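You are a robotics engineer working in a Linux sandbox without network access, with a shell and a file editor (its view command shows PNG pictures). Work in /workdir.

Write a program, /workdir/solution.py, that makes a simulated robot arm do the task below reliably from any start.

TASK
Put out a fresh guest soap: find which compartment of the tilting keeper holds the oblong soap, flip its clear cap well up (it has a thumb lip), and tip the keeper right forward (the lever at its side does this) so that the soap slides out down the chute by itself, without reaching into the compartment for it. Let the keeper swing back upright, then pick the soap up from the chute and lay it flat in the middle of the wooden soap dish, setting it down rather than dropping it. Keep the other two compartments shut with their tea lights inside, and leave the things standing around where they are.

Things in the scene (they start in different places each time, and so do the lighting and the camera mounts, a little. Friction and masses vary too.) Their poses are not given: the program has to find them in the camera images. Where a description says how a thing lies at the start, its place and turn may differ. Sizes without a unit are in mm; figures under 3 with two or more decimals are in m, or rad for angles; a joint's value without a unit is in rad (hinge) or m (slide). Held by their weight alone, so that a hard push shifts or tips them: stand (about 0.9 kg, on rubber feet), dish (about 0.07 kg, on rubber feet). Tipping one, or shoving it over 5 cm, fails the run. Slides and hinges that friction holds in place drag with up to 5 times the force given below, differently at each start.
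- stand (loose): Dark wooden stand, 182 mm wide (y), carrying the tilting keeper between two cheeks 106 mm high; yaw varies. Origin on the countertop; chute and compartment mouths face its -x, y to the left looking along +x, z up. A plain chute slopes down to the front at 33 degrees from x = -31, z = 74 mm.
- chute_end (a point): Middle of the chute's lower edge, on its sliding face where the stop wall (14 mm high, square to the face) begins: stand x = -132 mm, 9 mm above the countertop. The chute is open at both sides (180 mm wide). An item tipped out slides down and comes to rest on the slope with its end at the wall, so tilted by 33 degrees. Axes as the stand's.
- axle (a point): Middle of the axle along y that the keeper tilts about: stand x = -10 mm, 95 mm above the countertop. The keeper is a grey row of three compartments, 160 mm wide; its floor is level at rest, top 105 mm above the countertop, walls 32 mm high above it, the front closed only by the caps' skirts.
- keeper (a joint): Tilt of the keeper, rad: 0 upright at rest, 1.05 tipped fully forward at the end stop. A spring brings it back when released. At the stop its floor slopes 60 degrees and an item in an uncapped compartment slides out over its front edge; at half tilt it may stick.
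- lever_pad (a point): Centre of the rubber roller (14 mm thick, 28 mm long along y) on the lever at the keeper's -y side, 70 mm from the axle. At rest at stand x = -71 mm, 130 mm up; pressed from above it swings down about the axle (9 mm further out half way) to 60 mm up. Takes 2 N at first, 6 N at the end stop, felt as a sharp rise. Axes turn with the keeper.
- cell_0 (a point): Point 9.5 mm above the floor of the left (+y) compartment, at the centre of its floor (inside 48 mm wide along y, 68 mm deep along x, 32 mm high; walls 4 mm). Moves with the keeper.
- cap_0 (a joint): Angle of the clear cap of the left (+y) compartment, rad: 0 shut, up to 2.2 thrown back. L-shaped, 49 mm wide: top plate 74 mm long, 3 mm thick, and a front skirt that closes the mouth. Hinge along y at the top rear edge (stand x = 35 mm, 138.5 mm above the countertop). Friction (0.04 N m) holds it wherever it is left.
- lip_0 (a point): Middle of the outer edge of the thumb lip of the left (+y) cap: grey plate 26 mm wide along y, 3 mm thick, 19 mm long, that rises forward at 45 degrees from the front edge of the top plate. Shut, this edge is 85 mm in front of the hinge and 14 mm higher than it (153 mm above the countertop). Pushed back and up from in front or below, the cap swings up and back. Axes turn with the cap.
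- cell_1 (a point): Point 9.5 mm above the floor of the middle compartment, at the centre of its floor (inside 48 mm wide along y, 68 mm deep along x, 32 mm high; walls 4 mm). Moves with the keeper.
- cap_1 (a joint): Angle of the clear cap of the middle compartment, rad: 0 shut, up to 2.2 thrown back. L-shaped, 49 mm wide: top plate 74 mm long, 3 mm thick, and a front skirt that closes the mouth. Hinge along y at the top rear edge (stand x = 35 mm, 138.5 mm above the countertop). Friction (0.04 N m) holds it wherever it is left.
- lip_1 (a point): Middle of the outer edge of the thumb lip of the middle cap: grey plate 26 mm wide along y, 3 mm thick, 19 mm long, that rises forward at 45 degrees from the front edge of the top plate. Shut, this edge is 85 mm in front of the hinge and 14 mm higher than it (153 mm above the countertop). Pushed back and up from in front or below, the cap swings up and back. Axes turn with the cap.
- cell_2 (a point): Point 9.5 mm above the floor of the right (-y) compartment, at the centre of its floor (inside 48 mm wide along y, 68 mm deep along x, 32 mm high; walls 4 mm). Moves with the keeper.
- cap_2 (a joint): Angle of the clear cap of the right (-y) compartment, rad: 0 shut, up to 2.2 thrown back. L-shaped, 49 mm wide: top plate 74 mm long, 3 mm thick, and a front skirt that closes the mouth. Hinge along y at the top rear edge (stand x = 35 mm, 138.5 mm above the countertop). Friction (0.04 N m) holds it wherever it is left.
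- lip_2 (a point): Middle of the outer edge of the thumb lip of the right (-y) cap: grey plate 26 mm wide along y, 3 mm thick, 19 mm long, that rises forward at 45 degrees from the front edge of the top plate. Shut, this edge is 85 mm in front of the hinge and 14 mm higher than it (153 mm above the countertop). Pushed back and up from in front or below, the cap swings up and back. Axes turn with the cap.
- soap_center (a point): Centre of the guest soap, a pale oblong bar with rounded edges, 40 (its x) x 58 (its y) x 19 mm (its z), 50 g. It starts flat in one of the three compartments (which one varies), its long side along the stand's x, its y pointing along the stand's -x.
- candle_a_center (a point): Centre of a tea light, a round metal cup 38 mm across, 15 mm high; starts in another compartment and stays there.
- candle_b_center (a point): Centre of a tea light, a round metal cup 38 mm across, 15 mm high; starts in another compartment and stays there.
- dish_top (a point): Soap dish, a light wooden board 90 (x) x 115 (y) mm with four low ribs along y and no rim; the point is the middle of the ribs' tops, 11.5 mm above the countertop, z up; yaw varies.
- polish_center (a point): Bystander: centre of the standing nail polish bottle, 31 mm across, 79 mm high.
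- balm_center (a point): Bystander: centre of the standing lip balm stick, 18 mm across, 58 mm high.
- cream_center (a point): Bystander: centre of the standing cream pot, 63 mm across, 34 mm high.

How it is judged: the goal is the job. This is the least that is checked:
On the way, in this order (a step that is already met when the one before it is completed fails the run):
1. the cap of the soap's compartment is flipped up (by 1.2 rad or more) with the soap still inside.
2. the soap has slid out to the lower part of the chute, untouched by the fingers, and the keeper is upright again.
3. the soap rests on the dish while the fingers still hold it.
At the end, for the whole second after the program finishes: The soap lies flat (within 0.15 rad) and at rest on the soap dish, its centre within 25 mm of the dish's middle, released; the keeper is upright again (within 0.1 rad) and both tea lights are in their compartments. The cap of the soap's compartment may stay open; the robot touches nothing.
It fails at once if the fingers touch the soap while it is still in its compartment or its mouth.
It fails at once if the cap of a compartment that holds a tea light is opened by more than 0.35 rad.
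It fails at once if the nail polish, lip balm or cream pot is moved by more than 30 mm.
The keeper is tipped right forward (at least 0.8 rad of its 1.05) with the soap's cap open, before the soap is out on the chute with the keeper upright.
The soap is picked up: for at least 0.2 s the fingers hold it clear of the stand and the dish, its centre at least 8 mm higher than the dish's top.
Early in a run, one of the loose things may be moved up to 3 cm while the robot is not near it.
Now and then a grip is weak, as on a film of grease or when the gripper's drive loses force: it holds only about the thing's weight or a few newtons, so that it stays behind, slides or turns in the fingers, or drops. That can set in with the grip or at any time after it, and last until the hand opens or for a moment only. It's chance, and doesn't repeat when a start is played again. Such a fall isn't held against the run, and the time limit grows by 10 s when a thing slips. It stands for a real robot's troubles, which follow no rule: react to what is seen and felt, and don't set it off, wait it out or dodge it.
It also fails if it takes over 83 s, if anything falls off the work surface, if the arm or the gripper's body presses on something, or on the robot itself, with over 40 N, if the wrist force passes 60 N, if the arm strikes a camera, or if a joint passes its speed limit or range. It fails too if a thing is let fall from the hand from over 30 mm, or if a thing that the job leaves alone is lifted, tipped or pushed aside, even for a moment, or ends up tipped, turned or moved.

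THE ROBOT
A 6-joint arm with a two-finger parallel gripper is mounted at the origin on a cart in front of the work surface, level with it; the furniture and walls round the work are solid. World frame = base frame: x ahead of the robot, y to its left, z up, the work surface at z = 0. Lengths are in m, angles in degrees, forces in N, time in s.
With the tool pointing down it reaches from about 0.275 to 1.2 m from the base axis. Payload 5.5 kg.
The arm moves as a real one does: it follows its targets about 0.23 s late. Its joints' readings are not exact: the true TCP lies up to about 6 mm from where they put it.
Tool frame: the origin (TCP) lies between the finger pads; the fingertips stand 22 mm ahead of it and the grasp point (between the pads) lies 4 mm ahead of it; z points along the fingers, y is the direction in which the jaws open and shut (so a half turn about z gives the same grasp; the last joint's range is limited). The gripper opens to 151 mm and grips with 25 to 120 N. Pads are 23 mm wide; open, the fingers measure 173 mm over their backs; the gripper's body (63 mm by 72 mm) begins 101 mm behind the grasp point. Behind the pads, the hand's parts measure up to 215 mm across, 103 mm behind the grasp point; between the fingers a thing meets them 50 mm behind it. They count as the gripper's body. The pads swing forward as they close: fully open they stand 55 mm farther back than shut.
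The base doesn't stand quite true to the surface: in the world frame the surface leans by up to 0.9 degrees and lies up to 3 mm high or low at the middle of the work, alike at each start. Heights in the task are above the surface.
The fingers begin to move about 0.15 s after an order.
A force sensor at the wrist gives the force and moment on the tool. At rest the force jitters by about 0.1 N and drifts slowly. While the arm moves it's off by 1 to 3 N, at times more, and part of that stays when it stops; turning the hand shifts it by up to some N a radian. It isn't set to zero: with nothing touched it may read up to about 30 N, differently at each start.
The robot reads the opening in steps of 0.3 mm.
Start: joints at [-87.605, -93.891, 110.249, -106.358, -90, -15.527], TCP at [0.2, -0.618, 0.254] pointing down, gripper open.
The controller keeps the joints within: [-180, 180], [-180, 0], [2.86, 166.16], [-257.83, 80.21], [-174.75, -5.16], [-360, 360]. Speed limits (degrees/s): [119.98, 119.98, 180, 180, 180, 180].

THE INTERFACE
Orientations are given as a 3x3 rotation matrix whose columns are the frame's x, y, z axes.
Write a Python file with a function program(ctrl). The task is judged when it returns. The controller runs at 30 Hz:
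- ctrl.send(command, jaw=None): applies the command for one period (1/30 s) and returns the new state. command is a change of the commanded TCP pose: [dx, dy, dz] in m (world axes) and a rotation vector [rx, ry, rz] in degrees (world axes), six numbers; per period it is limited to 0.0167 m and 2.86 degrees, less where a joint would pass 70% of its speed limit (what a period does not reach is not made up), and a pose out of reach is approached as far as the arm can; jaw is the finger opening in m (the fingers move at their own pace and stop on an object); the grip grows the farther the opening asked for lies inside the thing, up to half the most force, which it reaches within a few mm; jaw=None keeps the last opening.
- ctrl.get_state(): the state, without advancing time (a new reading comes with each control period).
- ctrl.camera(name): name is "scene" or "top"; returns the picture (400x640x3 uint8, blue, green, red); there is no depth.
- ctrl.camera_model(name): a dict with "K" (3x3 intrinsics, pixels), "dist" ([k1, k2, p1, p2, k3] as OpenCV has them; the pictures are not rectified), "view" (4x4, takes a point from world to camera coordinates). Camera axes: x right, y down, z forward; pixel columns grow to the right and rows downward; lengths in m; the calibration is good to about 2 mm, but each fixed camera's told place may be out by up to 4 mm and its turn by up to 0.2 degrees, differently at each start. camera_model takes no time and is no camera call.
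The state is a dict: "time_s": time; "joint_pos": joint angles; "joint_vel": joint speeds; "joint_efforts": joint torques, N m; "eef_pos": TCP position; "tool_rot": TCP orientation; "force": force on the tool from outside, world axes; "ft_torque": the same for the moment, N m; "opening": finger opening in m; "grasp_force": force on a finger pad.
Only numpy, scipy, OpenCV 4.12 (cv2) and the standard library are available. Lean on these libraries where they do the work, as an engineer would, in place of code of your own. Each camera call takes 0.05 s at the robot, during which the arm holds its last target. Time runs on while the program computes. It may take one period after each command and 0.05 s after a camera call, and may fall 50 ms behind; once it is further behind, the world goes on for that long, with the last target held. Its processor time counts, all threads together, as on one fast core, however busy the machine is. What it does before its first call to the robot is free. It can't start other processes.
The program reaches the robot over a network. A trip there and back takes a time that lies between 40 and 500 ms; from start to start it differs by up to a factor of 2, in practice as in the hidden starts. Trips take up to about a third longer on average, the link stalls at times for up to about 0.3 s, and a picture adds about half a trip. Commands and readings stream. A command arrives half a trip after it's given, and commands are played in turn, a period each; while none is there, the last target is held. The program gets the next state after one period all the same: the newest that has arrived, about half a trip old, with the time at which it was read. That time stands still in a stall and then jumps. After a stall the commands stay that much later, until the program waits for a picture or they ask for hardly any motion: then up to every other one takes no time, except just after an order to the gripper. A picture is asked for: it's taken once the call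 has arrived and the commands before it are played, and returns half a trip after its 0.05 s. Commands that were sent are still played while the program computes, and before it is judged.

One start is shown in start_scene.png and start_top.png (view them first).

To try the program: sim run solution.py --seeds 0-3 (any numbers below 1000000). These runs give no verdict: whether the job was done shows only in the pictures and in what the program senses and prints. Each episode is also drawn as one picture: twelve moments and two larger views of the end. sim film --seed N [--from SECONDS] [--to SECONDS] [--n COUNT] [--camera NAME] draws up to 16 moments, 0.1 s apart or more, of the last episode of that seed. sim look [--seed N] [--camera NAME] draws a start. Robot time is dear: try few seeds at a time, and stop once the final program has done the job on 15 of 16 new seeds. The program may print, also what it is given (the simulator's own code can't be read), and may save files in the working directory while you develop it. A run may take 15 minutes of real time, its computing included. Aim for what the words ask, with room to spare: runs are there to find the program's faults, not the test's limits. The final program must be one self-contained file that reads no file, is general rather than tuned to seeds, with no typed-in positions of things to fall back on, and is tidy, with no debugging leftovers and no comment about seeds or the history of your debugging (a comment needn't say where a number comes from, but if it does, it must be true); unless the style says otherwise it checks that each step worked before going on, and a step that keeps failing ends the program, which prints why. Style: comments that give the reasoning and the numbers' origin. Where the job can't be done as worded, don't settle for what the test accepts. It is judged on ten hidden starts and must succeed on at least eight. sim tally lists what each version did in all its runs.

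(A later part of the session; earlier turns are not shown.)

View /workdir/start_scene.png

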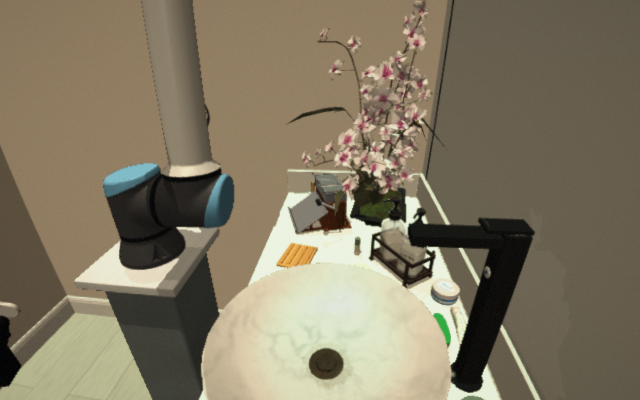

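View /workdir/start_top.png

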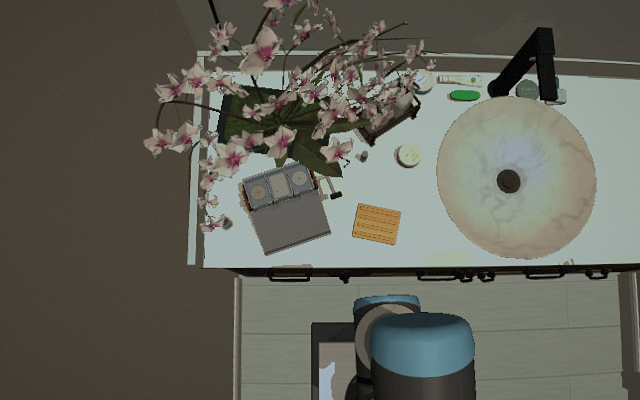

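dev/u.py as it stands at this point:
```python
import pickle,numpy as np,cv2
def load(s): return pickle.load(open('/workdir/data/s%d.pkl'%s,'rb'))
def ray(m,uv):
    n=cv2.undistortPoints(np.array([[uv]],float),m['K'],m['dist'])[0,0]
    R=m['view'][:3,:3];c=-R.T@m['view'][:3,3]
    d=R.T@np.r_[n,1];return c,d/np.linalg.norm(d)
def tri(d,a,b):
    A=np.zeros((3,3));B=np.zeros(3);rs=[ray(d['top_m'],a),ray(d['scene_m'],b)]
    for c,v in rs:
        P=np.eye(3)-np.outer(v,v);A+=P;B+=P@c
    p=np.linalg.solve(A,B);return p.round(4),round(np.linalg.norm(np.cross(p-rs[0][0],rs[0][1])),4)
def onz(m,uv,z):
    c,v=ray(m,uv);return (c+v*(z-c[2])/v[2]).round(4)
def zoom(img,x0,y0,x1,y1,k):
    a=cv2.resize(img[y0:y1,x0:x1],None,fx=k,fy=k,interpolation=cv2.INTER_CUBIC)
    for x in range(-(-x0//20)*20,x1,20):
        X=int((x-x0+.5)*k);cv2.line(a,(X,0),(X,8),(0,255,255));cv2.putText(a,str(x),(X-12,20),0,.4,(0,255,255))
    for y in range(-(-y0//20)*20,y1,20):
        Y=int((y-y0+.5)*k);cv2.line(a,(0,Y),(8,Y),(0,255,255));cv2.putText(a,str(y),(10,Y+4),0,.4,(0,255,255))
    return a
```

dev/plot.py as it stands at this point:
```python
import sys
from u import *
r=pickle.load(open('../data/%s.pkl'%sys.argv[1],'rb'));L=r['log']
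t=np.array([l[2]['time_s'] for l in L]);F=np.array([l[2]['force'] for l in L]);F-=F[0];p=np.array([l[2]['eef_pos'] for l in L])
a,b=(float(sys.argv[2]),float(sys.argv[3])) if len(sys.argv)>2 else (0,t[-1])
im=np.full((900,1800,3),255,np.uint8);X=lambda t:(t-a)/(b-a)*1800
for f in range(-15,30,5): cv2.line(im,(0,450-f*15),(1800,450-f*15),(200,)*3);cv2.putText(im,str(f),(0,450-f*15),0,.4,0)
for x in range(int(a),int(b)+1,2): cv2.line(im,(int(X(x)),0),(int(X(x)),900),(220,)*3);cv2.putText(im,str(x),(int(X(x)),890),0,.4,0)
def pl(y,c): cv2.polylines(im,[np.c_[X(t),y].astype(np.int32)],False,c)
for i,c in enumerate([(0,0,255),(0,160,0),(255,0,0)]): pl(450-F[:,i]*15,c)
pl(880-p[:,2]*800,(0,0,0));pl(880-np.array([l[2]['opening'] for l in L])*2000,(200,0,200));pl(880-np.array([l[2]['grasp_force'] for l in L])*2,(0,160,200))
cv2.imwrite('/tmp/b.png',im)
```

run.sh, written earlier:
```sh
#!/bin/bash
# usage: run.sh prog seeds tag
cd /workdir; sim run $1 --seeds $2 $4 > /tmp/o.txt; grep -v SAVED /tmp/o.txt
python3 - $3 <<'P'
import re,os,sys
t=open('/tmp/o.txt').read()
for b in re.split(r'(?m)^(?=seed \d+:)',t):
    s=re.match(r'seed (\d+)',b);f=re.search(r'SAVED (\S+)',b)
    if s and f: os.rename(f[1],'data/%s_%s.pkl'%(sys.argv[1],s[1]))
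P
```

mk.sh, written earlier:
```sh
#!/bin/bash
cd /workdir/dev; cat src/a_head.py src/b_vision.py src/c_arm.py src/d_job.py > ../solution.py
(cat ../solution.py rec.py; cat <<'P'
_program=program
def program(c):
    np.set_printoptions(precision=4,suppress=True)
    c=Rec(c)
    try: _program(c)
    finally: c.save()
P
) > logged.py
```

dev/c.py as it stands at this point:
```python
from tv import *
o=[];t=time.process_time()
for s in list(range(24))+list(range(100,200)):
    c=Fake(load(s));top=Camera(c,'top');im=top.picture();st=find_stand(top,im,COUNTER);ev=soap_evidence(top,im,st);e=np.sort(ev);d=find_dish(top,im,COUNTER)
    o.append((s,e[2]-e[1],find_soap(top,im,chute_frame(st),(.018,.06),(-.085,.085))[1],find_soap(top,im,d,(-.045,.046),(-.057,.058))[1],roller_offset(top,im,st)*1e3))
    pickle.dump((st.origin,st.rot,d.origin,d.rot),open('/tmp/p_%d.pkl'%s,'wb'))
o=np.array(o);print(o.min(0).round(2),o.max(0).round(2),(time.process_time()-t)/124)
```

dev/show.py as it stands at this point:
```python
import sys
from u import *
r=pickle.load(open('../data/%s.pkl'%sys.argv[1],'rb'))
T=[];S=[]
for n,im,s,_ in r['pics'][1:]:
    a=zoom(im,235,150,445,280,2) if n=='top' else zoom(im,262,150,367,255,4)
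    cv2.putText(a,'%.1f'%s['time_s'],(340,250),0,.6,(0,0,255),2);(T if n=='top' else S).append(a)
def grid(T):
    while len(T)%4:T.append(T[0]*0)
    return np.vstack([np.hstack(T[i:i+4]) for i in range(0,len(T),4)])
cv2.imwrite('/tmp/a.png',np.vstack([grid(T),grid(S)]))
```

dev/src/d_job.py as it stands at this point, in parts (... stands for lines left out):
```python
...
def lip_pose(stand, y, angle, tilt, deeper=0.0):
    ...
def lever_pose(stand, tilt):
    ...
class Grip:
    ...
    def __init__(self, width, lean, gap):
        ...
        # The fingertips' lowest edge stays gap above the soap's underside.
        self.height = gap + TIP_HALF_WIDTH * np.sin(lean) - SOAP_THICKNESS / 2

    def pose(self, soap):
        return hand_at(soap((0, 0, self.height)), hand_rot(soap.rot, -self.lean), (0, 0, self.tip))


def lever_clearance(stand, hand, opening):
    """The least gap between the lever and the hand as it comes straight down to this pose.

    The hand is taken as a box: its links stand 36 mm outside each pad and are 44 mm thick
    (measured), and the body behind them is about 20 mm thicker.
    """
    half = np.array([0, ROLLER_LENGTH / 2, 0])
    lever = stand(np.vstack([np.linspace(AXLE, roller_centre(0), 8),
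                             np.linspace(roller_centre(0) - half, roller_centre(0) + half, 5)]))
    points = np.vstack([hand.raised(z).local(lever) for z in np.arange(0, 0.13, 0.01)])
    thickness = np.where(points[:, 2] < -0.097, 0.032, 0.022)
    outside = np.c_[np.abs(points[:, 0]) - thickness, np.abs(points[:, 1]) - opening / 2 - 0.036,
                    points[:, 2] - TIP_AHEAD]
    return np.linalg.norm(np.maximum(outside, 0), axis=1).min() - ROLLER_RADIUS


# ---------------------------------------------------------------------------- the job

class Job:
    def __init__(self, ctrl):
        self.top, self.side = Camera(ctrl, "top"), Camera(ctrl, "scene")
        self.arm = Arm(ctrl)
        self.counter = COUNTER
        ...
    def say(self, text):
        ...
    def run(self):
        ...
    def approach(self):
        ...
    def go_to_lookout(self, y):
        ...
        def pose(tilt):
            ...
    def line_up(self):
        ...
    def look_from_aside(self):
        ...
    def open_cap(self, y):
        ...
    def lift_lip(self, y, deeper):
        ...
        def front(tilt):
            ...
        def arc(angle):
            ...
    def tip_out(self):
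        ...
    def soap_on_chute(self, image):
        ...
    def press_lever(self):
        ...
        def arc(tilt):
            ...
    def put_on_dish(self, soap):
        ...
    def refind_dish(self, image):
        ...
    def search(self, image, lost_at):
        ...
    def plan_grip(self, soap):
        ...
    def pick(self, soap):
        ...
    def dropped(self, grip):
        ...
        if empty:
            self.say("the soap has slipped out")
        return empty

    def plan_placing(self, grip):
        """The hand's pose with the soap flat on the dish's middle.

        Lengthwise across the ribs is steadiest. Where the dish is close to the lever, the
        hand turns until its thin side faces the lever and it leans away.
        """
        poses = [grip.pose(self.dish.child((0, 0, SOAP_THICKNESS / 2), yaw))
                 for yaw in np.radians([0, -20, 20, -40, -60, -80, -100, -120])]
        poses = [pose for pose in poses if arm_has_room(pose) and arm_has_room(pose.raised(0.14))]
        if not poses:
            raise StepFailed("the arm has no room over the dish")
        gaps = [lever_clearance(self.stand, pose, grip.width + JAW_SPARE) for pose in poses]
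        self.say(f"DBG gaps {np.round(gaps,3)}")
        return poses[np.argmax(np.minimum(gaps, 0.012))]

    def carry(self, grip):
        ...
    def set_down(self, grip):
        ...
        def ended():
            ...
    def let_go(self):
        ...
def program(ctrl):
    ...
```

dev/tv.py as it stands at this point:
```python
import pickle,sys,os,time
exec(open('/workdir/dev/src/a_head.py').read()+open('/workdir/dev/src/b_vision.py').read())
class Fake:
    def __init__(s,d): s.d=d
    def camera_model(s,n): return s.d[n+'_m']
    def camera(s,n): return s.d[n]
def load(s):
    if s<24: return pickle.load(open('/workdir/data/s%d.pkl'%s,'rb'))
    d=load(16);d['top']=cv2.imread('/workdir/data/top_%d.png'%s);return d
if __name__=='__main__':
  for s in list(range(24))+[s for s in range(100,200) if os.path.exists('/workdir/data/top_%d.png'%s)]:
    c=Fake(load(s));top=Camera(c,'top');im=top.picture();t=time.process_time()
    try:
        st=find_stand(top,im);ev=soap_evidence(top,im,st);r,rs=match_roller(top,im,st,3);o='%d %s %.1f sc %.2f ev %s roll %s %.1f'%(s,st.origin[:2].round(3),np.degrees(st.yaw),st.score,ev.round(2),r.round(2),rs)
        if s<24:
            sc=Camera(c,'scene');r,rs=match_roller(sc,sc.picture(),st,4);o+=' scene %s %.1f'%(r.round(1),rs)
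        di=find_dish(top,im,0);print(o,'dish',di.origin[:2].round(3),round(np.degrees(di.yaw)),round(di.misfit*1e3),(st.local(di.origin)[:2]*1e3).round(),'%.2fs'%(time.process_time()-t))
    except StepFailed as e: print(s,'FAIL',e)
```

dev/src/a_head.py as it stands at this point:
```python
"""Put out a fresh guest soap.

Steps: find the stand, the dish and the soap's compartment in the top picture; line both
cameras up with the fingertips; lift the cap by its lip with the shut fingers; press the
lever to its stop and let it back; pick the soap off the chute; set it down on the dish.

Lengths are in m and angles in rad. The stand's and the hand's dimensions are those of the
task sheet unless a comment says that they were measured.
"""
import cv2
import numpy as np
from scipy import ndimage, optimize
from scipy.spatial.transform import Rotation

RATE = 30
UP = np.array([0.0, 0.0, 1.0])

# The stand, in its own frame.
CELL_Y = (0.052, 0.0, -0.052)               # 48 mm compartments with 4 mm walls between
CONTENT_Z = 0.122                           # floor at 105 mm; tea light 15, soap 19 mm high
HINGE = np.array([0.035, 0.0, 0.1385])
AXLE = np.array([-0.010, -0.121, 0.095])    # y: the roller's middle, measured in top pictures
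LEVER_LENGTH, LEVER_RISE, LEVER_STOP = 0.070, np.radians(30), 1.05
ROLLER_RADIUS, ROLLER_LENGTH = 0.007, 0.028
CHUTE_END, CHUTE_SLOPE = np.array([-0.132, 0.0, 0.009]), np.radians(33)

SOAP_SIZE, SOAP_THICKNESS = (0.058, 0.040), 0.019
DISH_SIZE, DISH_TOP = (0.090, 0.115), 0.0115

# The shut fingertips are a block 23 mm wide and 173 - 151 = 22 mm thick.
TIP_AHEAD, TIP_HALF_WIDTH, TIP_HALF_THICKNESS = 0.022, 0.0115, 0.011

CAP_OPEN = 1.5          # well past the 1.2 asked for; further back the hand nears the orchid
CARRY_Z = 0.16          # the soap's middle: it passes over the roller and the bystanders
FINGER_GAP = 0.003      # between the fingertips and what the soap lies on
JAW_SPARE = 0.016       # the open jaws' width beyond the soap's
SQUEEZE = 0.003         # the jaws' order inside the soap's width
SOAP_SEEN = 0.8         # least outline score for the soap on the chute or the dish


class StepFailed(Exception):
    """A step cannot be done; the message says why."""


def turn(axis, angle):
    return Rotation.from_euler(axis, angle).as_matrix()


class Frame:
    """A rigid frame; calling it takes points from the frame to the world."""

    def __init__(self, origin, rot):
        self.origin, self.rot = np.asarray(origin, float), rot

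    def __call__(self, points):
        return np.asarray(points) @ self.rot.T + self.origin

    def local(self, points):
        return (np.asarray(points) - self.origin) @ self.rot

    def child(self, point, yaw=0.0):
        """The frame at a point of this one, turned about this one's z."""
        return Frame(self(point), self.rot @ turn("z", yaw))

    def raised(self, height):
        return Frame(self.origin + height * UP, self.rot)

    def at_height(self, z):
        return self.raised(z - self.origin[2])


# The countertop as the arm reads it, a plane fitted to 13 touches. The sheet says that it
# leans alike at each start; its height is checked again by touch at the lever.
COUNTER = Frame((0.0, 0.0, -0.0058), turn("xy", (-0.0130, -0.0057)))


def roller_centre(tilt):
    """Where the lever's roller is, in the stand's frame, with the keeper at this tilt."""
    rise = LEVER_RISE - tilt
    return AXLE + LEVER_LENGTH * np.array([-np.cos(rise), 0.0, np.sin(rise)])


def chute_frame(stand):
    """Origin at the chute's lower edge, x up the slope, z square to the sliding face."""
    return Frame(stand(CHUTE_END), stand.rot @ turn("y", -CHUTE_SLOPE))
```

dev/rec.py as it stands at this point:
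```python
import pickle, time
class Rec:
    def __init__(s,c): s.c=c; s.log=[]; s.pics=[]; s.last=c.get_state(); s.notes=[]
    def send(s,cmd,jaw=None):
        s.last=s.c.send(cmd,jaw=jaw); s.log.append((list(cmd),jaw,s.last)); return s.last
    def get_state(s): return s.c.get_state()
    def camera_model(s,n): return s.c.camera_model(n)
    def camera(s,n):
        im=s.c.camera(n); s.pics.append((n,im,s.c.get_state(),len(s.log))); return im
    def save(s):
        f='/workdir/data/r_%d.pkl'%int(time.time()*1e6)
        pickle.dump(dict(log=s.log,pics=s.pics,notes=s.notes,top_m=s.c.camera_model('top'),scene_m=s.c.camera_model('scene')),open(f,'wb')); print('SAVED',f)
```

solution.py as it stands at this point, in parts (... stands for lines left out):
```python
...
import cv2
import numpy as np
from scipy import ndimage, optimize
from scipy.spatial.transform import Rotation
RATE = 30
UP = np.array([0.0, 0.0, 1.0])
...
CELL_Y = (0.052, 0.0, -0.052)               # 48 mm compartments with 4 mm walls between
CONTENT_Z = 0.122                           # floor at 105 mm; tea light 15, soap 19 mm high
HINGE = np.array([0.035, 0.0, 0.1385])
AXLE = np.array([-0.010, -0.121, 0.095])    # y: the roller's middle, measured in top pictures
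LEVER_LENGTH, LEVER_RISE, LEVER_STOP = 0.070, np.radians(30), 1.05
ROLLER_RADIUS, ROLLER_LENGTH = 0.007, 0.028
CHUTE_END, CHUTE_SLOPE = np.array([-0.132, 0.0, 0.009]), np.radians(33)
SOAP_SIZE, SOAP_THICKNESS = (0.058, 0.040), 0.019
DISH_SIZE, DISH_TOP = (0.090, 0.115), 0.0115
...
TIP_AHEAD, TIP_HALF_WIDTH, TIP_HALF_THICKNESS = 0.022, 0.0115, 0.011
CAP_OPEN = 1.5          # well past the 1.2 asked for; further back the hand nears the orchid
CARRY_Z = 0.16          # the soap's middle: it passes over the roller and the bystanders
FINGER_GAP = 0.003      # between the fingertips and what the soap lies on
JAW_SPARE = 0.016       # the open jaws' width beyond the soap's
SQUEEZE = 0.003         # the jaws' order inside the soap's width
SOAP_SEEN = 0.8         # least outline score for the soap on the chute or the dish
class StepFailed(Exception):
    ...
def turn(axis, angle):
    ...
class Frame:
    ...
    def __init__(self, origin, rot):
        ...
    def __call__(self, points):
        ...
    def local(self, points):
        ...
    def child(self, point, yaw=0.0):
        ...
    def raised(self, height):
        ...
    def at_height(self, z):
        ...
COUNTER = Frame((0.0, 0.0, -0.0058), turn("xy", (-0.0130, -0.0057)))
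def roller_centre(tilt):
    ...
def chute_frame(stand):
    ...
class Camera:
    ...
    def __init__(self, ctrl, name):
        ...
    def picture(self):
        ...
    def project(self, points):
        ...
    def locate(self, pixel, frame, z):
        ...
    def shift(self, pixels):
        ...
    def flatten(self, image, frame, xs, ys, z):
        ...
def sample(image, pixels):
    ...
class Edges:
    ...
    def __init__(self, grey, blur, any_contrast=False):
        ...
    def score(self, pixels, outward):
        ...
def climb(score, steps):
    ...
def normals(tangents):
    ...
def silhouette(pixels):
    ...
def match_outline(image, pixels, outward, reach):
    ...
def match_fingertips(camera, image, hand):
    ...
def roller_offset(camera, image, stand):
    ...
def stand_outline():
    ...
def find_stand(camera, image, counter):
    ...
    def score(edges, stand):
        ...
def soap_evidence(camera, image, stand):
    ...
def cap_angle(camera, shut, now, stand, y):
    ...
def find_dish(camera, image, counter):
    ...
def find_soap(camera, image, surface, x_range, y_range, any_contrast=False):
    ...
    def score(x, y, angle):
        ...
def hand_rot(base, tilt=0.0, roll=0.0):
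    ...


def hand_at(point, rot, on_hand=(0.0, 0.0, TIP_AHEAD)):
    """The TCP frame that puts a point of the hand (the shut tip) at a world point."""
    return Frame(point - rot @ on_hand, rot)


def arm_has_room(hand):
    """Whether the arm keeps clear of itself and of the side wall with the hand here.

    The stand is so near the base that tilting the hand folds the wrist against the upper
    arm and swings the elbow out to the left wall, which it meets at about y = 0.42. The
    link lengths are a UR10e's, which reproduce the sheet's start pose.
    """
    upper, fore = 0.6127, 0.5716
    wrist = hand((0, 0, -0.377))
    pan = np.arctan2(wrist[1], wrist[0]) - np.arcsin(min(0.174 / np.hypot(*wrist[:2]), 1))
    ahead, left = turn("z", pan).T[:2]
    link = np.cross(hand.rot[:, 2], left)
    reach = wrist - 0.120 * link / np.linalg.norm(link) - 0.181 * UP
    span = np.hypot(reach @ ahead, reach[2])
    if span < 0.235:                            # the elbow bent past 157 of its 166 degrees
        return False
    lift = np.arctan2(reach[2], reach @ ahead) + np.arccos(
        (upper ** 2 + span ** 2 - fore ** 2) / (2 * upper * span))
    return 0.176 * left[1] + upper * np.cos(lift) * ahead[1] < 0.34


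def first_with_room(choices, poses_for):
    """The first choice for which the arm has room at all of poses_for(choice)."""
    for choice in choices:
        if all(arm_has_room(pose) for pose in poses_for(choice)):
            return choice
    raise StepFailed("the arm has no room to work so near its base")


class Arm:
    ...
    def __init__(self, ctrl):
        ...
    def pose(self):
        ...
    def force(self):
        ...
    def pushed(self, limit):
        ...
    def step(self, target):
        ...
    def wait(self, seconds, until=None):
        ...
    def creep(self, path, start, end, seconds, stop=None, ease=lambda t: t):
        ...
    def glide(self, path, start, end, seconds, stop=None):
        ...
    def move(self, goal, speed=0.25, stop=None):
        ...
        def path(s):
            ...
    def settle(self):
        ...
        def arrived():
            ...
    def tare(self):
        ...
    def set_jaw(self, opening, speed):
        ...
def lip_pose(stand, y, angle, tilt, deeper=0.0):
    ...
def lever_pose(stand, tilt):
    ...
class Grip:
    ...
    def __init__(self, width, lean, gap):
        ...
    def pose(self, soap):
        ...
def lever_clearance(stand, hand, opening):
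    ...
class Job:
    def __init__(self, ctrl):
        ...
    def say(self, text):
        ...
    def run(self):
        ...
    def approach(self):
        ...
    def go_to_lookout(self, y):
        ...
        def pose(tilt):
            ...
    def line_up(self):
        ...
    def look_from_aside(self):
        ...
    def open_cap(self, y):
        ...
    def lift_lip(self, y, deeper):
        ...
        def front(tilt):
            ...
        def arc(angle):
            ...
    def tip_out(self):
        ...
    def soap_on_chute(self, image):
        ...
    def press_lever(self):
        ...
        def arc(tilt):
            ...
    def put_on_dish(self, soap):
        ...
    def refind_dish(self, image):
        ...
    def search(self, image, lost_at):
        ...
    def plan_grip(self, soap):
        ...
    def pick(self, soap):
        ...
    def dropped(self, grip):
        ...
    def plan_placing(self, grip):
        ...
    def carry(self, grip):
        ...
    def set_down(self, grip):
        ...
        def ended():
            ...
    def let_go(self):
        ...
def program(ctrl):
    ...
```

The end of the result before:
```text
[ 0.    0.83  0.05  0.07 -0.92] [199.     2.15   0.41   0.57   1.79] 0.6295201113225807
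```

```bash
cd /workdir/dev; cat > dry.py <<'E'
import pickle,sys
src=open('/workdir/solution.py').read();exec(src)
exec(src[src.index('def arm_has_room'):src.index('def first_with_room')].replace('arm_has_room','metrics').replace('span < 0.235','0').replace('return 0.176 * left[1] + upper * np.cos(lift) * ahead[1] < 0.34','return 0.176 * left[1] + upper * np.cos(lift) * ahead[1],span,pan'))
class C:
    def __init__(s): s.p=np.array([.2,-.618,.254]);s.R=turn('z',np.radians(-72.1))@np.diag([1.,-1,-1]);s.t=0;s.o=.15;s.tr=[]
    def get_state(s): return dict(eef_pos=s.p,tool_rot=s.R,force=np.zeros(3),opening=max(s.o,.04),time_s=s.t,grasp_force=9)
    def send(s,c,jaw):
        assert np.linalg.norm(c[:3])<.0167 and np.linalg.norm(c[3:])<2.86,c
        s.p=s.p+c[:3];s.R=Rotation.from_rotvec(c[3:],degrees=True).as_matrix()@s.R;s.t+=1/30;s.o=jaw;s.tr.append(metrics(Frame(s.p,s.R)));return s.get_state()
res=[]
for s in list(range(24))+list(range(100,200)):
    a=pickle.load(open('/tmp/p_%d.pkl'%s,'rb'));y=CELL_Y[2 if s%2 else 0]
    c=C();j=Job.__new__(Job);j.arm=Arm(c);j.counter=COUNTER;j.stand=Frame(*a[:2]);j.dish=Frame(*a[2:]);j.say=lambda t:0
    j.top=type('T',(),dict(picture=lambda s:0))()
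    try:
        j.arm.move(Frame((0.43, -0.15, 0.28), hand_rot(np.eye(3))), 0.32);j.go_to_lookout(.01);lk=j.arm.target;j.lift_lip(y,0);j.arm.move(lk,.15);j.press_lever()
        for t in (.3,.6,.9,1.05): j.arm.move(lever_pose(j.stand,t),.05)
        j.arm.move(lever_pose(j.stand,0).raised(.06))
        j.look_from_aside();g=j.pick(chute_frame(j.stand).child((.029,y,.0095)));f=j.plan_placing(g);j.carry(g);j.arm.move(f);j.let_go();j.look_from_aside()
    except StepFailed as e: print(s,e);continue
    tr=np.array(c.tr)
    # gap to the basin's rim (centre, radius and height from the pictures)
    pts=np.array([f((x,yy,z)) for x in(-.03,.03) for yy in (-.05,0,.05) for z in (-.07,-.1,-.13)]);bas=np.hypot(pts[:,0]-.57,pts[:,1]+.33).min()-.195
    res.append((s,tr[:,0].max(),tr[:,1].min(),np.degrees(abs(np.diff(tr[:,2])).max()*30),np.degrees(g.lean),lever_clearance(j.stand,f,.056),np.degrees(np.arctan2(*(j.dish.rot.T@f.rot[:,0])[1::-1])),bas))
r=np.array(res);np.set_printoptions(precision=3,suppress=True,linewidth=150);print('seed elbow span panspeed lean levergap heading basin');print(r.min(0),r.max(0),sep='\n');print(r[np.argsort(-r[:,1])[:4]]);print(r[np.argsort(r[:,7])[:6]]);print(np.unique(r[:,6].round(),return_counts=True))
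E
OMP_NUM_THREADS=1 python3 dry.py; python3 -c "
from u import *
d=load(16)
cv2.imwrite('/tmp/a.png',np.hstack([zoom(d['top'],420,80,640,280,3),zoom(d['scene'],200,200,480,400,3)]))
for z in (.10,.12,.14,.16): print(z,onz(d['top_m'],(446,170),z),onz(d['scene_m'],(335,265.5),z))"
```

```text
seed elbow span panspeed lean levergap heading basin
[   0.       0.323    0.235   48.63    11.       0.012 -100.      -0.002]
[199.      0.369   0.358  82.536  19.      0.172  20.      0.162]
[[134.      0.369   0.237  67.767  15.      0.032  -0.      0.006]
 [133.      0.367   0.249  54.518  15.      0.022  -0.      0.028]
 [105.      0.364   0.24   48.63   13.      0.029 -40.      0.009]
 [185.      0.364   0.253  59.215  15.      0.016   0.      0.023]]
[[183.      0.345   0.235  65.479  15.      0.091  -0.     -0.002]
 [125.      0.347   0.248  55.26   15.      0.057   0.     -0.   ]
 [ 13.      0.346   0.246  50.535  15.      0.045   0.      0.001]
 [127.      0.34    0.239  52.964  13.      0.05   -0.      0.004]
 [134.      0.369   0.237  67.767  15.      0.032  -0.      0.006]
 [ 23.      0.35    0.247  57.763  15.      0.056   0.      0.006]]
(array([-100.,  -80.,  -60.,  -40.,  -20.,    0.,   20.]), array([ 1,  3,  7,  4,  8, 99,  2]))
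0.1 [ 0.5784 -0.139   0.1   ] [ 0.5543 -0.1359  0.1   ]
0.12 [ 0.5732 -0.1341  0.12  ] [ 0.5549 -0.1603  0.12  ]
0.14 [ 0.568  -0.1291  0.14  ] [ 0.5555 -0.1846  0.14  ]
0.16 [ 0.5627 -0.1241  0.16  ] [ 0.556 -0.209  0.16 ]
```

```bash
cd /workdir/dev; cat > c.py <<'E'
from tv import *
W=Frame((0,0,0),np.eye(3))
for s in (0,2,9,14,20,23):
    c=Fake(load(s));top=Camera(c,'top');im=top.picture();E=[Edges(im[...,k],1,True) for k in (0,2)]
    a=np.linspace(0,2*np.pi,120)
    def sc(d):
        x,y,r=np.array([.56,-.33,.19])+d;p=top.project(np.c_[x+r*np.cos(a),y+r*np.sin(a),a*0+.10]);n=p-p.mean(0);n/=np.linalg.norm(n,axis=1)[:,None]
        return E[0].score(p,n)+E[1].score(p,n)
    g=np.stack(np.meshgrid(*[np.arange(-.024,.025,.004)]*2,np.arange(-.012,.013,.004)),-1).reshape(-1,3);g0=max(g,key=sc)
    d,f=climb(lambda d:sc(g0+d),[.002]*3);print(s,(np.array([.56,-.33,.19])+g0+d).round(3),round(f,2))
P={s:pickle.load(open('/tmp/p_%d.pkl'%s,'rb')) for s in range(100,200)}
T=[]
for s in sorted(P,key=lambda s:-Frame(*P[s][:2])((-.12,.09,0))[1])[:18]:
    c=Fake(load(s));top=Camera(c,'top');a=top.flatten(top.picture(),Frame(*P[s][:2]),np.arange(.05,-.22,-.001),np.arange(.22,-.03,-.001),.075).clip(0,255).astype(np.uint8)
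    cv2.rectangle(a,(220-118,50+110),(220+14,50+155),(0,0,255));cv2.putText(a,str(s),(200,20),0,.5,(0,255,255));T.append(a)
cv2.imwrite('/tmp/a.png',np.vstack([np.hstack(T[i*6:i*6+6]) for i in range(3)]))
E
OMP_NUM_THREADS=1 python3 c.py
```

View /tmp/a.png

```text
0 [ 0.565 -0.351  0.215] 2.5
2 [ 0.567 -0.351  0.215] 2.48
9 [ 0.581 -0.337  0.201] 0.85
14 [ 0.563 -0.344  0.215] 2.37
20 [ 0.564 -0.353  0.215] 2.21
23 [ 0.563 -0.356  0.214] 2.01
```

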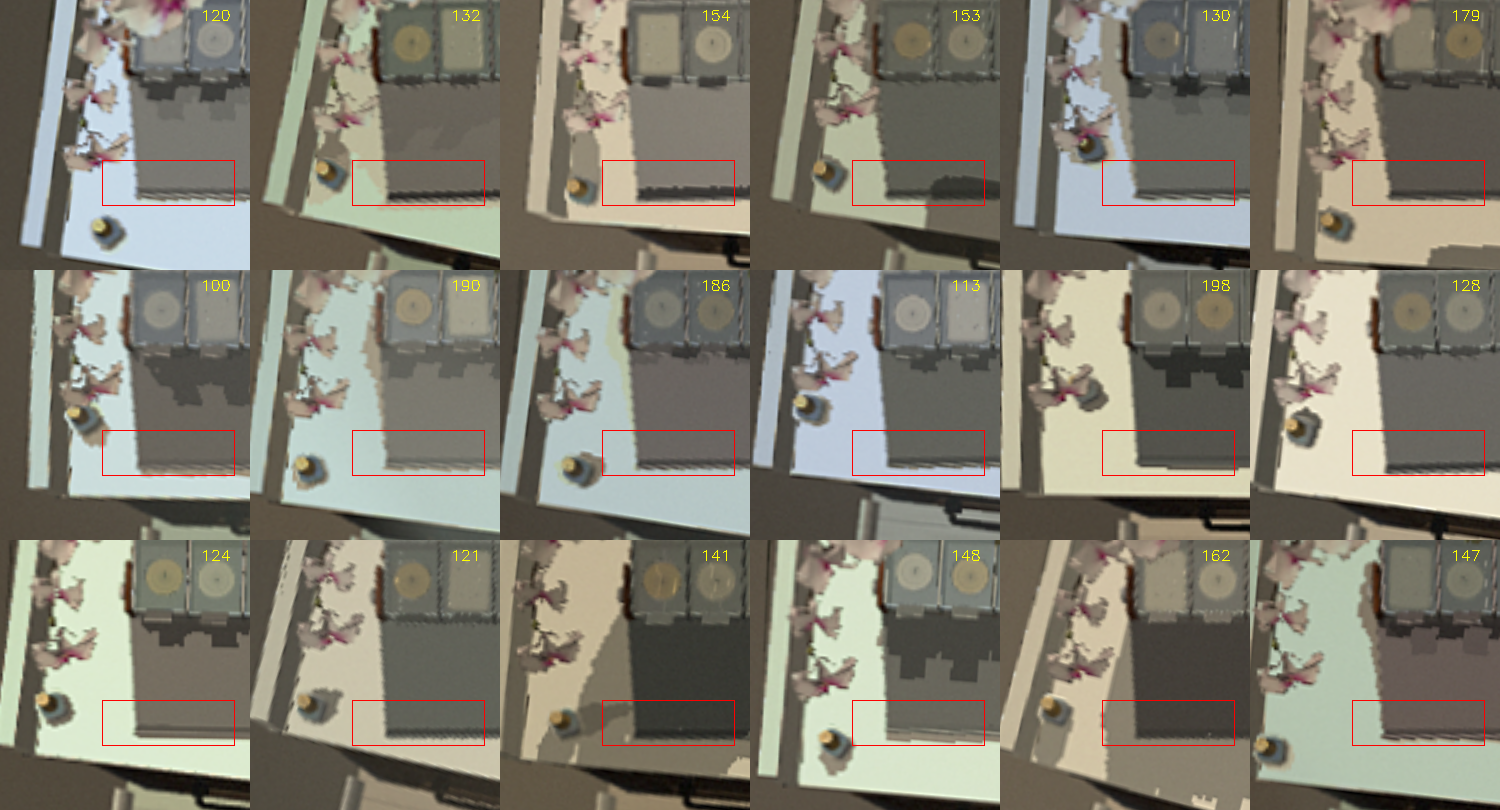

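```bash
cd /workdir/dev; python3 - <<'E'
t=open('src/d_job.py').read()
a=t.index('def lever_clearance');b=t.index('# ---------------------------------------------------------------------------- the job')
t=t[:a]+'''def clearance(stand, hand, opening):
    """The hand's least gap to the lever and the basin as it comes straight down to this pose.

    The hand is taken as a box: its links stand 36 mm outside each pad and are 44 mm thick
    (measured), and the body behind them is about 20 mm thicker.
    """
    half, roller = np.array([0, ROLLER_LENGTH / 2, 0]), roller_centre(0)
    lever = stand(np.vstack([np.linspace(AXLE, roller, 8),
                             np.linspace(roller - half, roller + half, 5)]))
    rim = BASIN_CENTRE + turn("z", np.linspace(0, 2 * np.pi, 180)) @ (BASIN_RADIUS, 0, 0)
    points = np.vstack([hand.raised(z).local(np.vstack([lever, rim]))
                        for z in np.arange(0, 0.13, 0.01)])
    thickness = np.where(points[:, 2] < -0.097, 0.032, 0.022)
    outside = np.c_[np.abs(points[:, 0]) - thickness, np.abs(points[:, 1]) - opening / 2 - 0.036,
                    points[:, 2] - TIP_AHEAD]
    return np.linalg.norm(np.maximum(outside, 0), axis=1).min() - ROLLER_RADIUS


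'''+t[b:]
t=t.replace('lever_clearance','clearance')
t=t.replace("[0, -20, 20, -40, -60, -80, -100, -120]","[0, -20, 20, -40, 40, -60, 60, -80, 80, -100, 100]")
t=t.replace('''Where the dish is close to the lever, the
        hand turns until its thin side faces the lever and it leans away.''','''Where the dish is close to the lever or
        the basin, the hand turns by as little as gives it 12 mm to spare.''')
open('src/d_job.py','w').write(t)
t=open('src/a_head.py').read()
t=t.replace('''
# The shut fingertips''','''
# The built-in basin's rim, measured in both cameras. It is only used to keep clear of.
BASIN_CENTRE, BASIN_RADIUS = np.array([0.565, -0.351, 0.10]), 0.215

# The shut fingertips''',1)
open('src/a_head.py','w').write(t)
E
./mk.sh; sed -i 's/lever_clearance/clearance/; s/pts\[:,0\]-.57,pts\[:,1\]+.33).min()-.195/pts[:,0]-.565,pts[:,1]+.351).min()-.215/; s/argsort(r\[:,7\])/argsort(r[:,5])/' dry.py;  OMP_NUM_THREADS=1 python3 dry.py; ./run.sh dev/logged.py 17 b;  ./run.sh dev/logged.py 22-23 b
```

```text
seed elbow span panspeed lean levergap heading basin
[   0.       0.323    0.235   48.63    11.       0.012 -100.       0.005]
[199.      0.369   0.358  82.536  19.      0.082  60.      0.161]
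[[134.      0.369   0.237  67.767  15.      0.017 -40.      0.005]
 [133.      0.367   0.249  48.63   15.      0.017 -40.      0.011]
 [105.      0.364   0.24   48.63   13.      0.022 -60.      0.013]
 [185.      0.364   0.253  48.63   15.      0.017 -60.      0.005]]
[[102.      0.352   0.245  62.291  13.      0.012 -20.      0.013]
 [110.      0.355   0.239  80.297  11.      0.012 -60.      0.064]
 [  4.      0.339   0.277  70.064  11.      0.013 -20.      0.112]
 [129.      0.351   0.245  54.63   17.      0.013 -60.      0.043]
 [131.      0.347   0.237  48.63   13.      0.013 -40.      0.04 ]
 [123.      0.328   0.258  66.387  11.      0.014  40.      0.038]]
(array([-100.,  -80.,  -60.,  -40.,  -20.,    0.,   20.,   40.,   60.]), array([ 1,  3, 13,  7,  9, 86,  2,  1,  2]))
seed 17: stopped at 57.74 s: the force at the wrist passed 60 N (57.74 s, 2.17 s of it while the program computed)
  peaks (forces smoothed over 0.04 s; joint_speed as a share of its limit): {'wrist_N': 61.3, 'joint_speed': 0.54}
  printed:
      4.5 s  DBG [3.1631 6.4867] 0.65 stand [ 0.5462  0.2041 -0.0053] 7.0 dish [-0.06   -0.1949  0.0115]
      4.5 s  soap evidence, left to right: [-0.92  0.84 -0.98]
      7.2 s  the cap resists; backing off
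      9.0 s  the cap stands at 0.60 rad
     13.5 s  the cap resists; backing off
     15.7 s  the cap stands at 1.41 rad
     20.4 s  DBG lever dz -0.0024
     23.2 s  lever stop felt at 40.7 N DBG 1.0325
     27.9 s  DBG roller 0.0003
     27.9 s  keeper upright: True; soap on the chute: score 1.23
     27.9 s  DBG stand [ 0.5457  0.2044 -0.0078] soap [0.0325 0.0005 0.0095] [0.     0.     1.7831]
     27.9 s  DBG lean 11 width 0.04
     32.8 s  the fingers met something on the way down
     36.1 s  DBG dish 0.24
     36.1 s  DBG chute 1.21
     36.1 s  the soap lies 201 mm from the dish's middle
     36.1 s  DBG lean 11 width 0.04
     40.9 s  the fingers met something on the way down
     44.3 s  DBG dish 0.25
     44.3 s  DBG chute 1.19
     44.3 s  the soap lies 201 mm from the dish's middle
     44.3 s  DBG lean 11 width 0.04
     49.1 s  the fingers met something on the way down
     52.5 s  DBG dish 0.25
     52.5 s  DBG chute 1.28
     52.5 s  the soap lies 200 mm from the dish's middle
     52.5 s  DBG lean 11 width 0.04
seed 17 drawn, picture: /workdir/pics/film_31_17.png
1 run
seed 22: ran (45.76 s, 0.75 s of it while the program computed)
  peaks (forces smoothed over 0.04 s; joint_speed as a share of its limit): {'wrist_N': 25.84, 'joint_speed': 0.6}
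  printed:
      4.3 s  DBG [-0.5368  0.8887] 1.04 stand [ 0.5398  0.2135 -0.0055] 19.7 dish [-0.1258 -0.2483  0.0115]
      4.3 s  soap evidence, left to right: [ 0.84 -0.97 -0.94]
     11.9 s  the cap stands at 1.52 rad
     16.5 s  DBG lever dz 0.0002
     20.9 s  lever stop felt at 8.2 N DBG 1.0716666666666668
     25.4 s  DBG roller 0.0001
     25.4 s  keeper upright: True; soap on the chute: score 1.54
     25.4 s  DBG stand [ 0.5398  0.2135 -0.0053] soap [0.031  0.0495 0.0095] [ 0.     -0.     -3.4925]
     25.4 s  DBG lean 11 width 0.04
     31.8 s  gripped at 38.3 mm with 41 N
     33.0 s  DBG gaps [0.005 0.008 0.009 0.    0.022 0.002 0.042 0.015 0.049 0.033 0.03 ]
     39.8 s  the soap touches the dish 0.1 mm above the height expected
     40.4 s  DBG resting [-5.2019  2.9608 11.3503]
     43.9 s  DBG dish 1.65
     43.9 s  the soap lies 6 mm from the dish's middle
     43.9 s  done: the soap is on the dish
seed 23: ran (46.47 s, 0.9 s of it while the program computed)
  peaks (forces smoothed over 0.04 s; joint_speed as a share of its limit): {'wrist_N': 28.91, 'joint_speed': 0.6}
  printed:
      4.3 s  DBG [-0.5165  0.26  ] 0.80 stand [ 0.5421  0.1735 -0.005 ] 5.6 dish [-0.1227 -0.2779  0.0115]
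      4.3 s  soap evidence, left to right: [ 0.85 -0.92 -0.98]
     11.6 s  the cap stands at 1.53 rad
     16.1 s  DBG lever dz 0.0002
     20.2 s  lever stop felt at 7.9 N DBG 1.0641666666666667
     24.9 s  DBG roller 0.0001
     24.9 s  keeper upright: True; soap on the chute: score 1.38
     24.9 s  DBG stand [ 0.5422  0.1736 -0.0047] soap [0.0315 0.0564 0.0095] [-0.      0.      4.2982]
     24.9 s  DBG lean 11 width 0.04
     31.3 s  gripped at 38.3 mm with 41 N
     32.5 s  DBG gaps [-0.007 -0.007 -0.007 -0.007 -0.007  0.004 -0.007 -0.006 -0.007 -0.007
      0.01 ]
     40.0 s  the soap touches the dish -0.6 mm above the height expected
     40.7 s  DBG resting [-6.8335  5.9308 14.6097]
     44.7 s  DBG dish 1.30
     44.7 s  the soap lies 6 mm from the dish's middle
     44.7 s  done: the soap is on the dish
seed 22 drawn, picture: /workdir/pics/film_33_22.png
seed 23 drawn, picture: /workdir/pics/film_33_23.png
2 run
```

```bash
cd /workdir/dev; cat > ex2.py <<'E'
E
python3 - <<'E'
s=open('logged.py').read()
s=s.replace("s.pics.append((n,im,s.c.get_state(),len(s.log))); return im","s.pics.append((n,im,s.c.get_state(),len(s.log))); return im")
E
ls ../data | grep -E '^(b|sv|a)_'; sim film --seed 17 --from 4.4 --to 4.6 --n 1 --camera top; python3 show.py b_23;  python3 plot.py b_23
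```

View /tmp/a.png

View /tmp/b.png

View /workdir/pics/film_33_23.png

```text
a_16.pkl
b_22.pkl
b_23.pkl
sv_4.pkl
sv_5.pkl
sv_6.pkl
picture: /workdir/dev/pics/part_0_17.png
```

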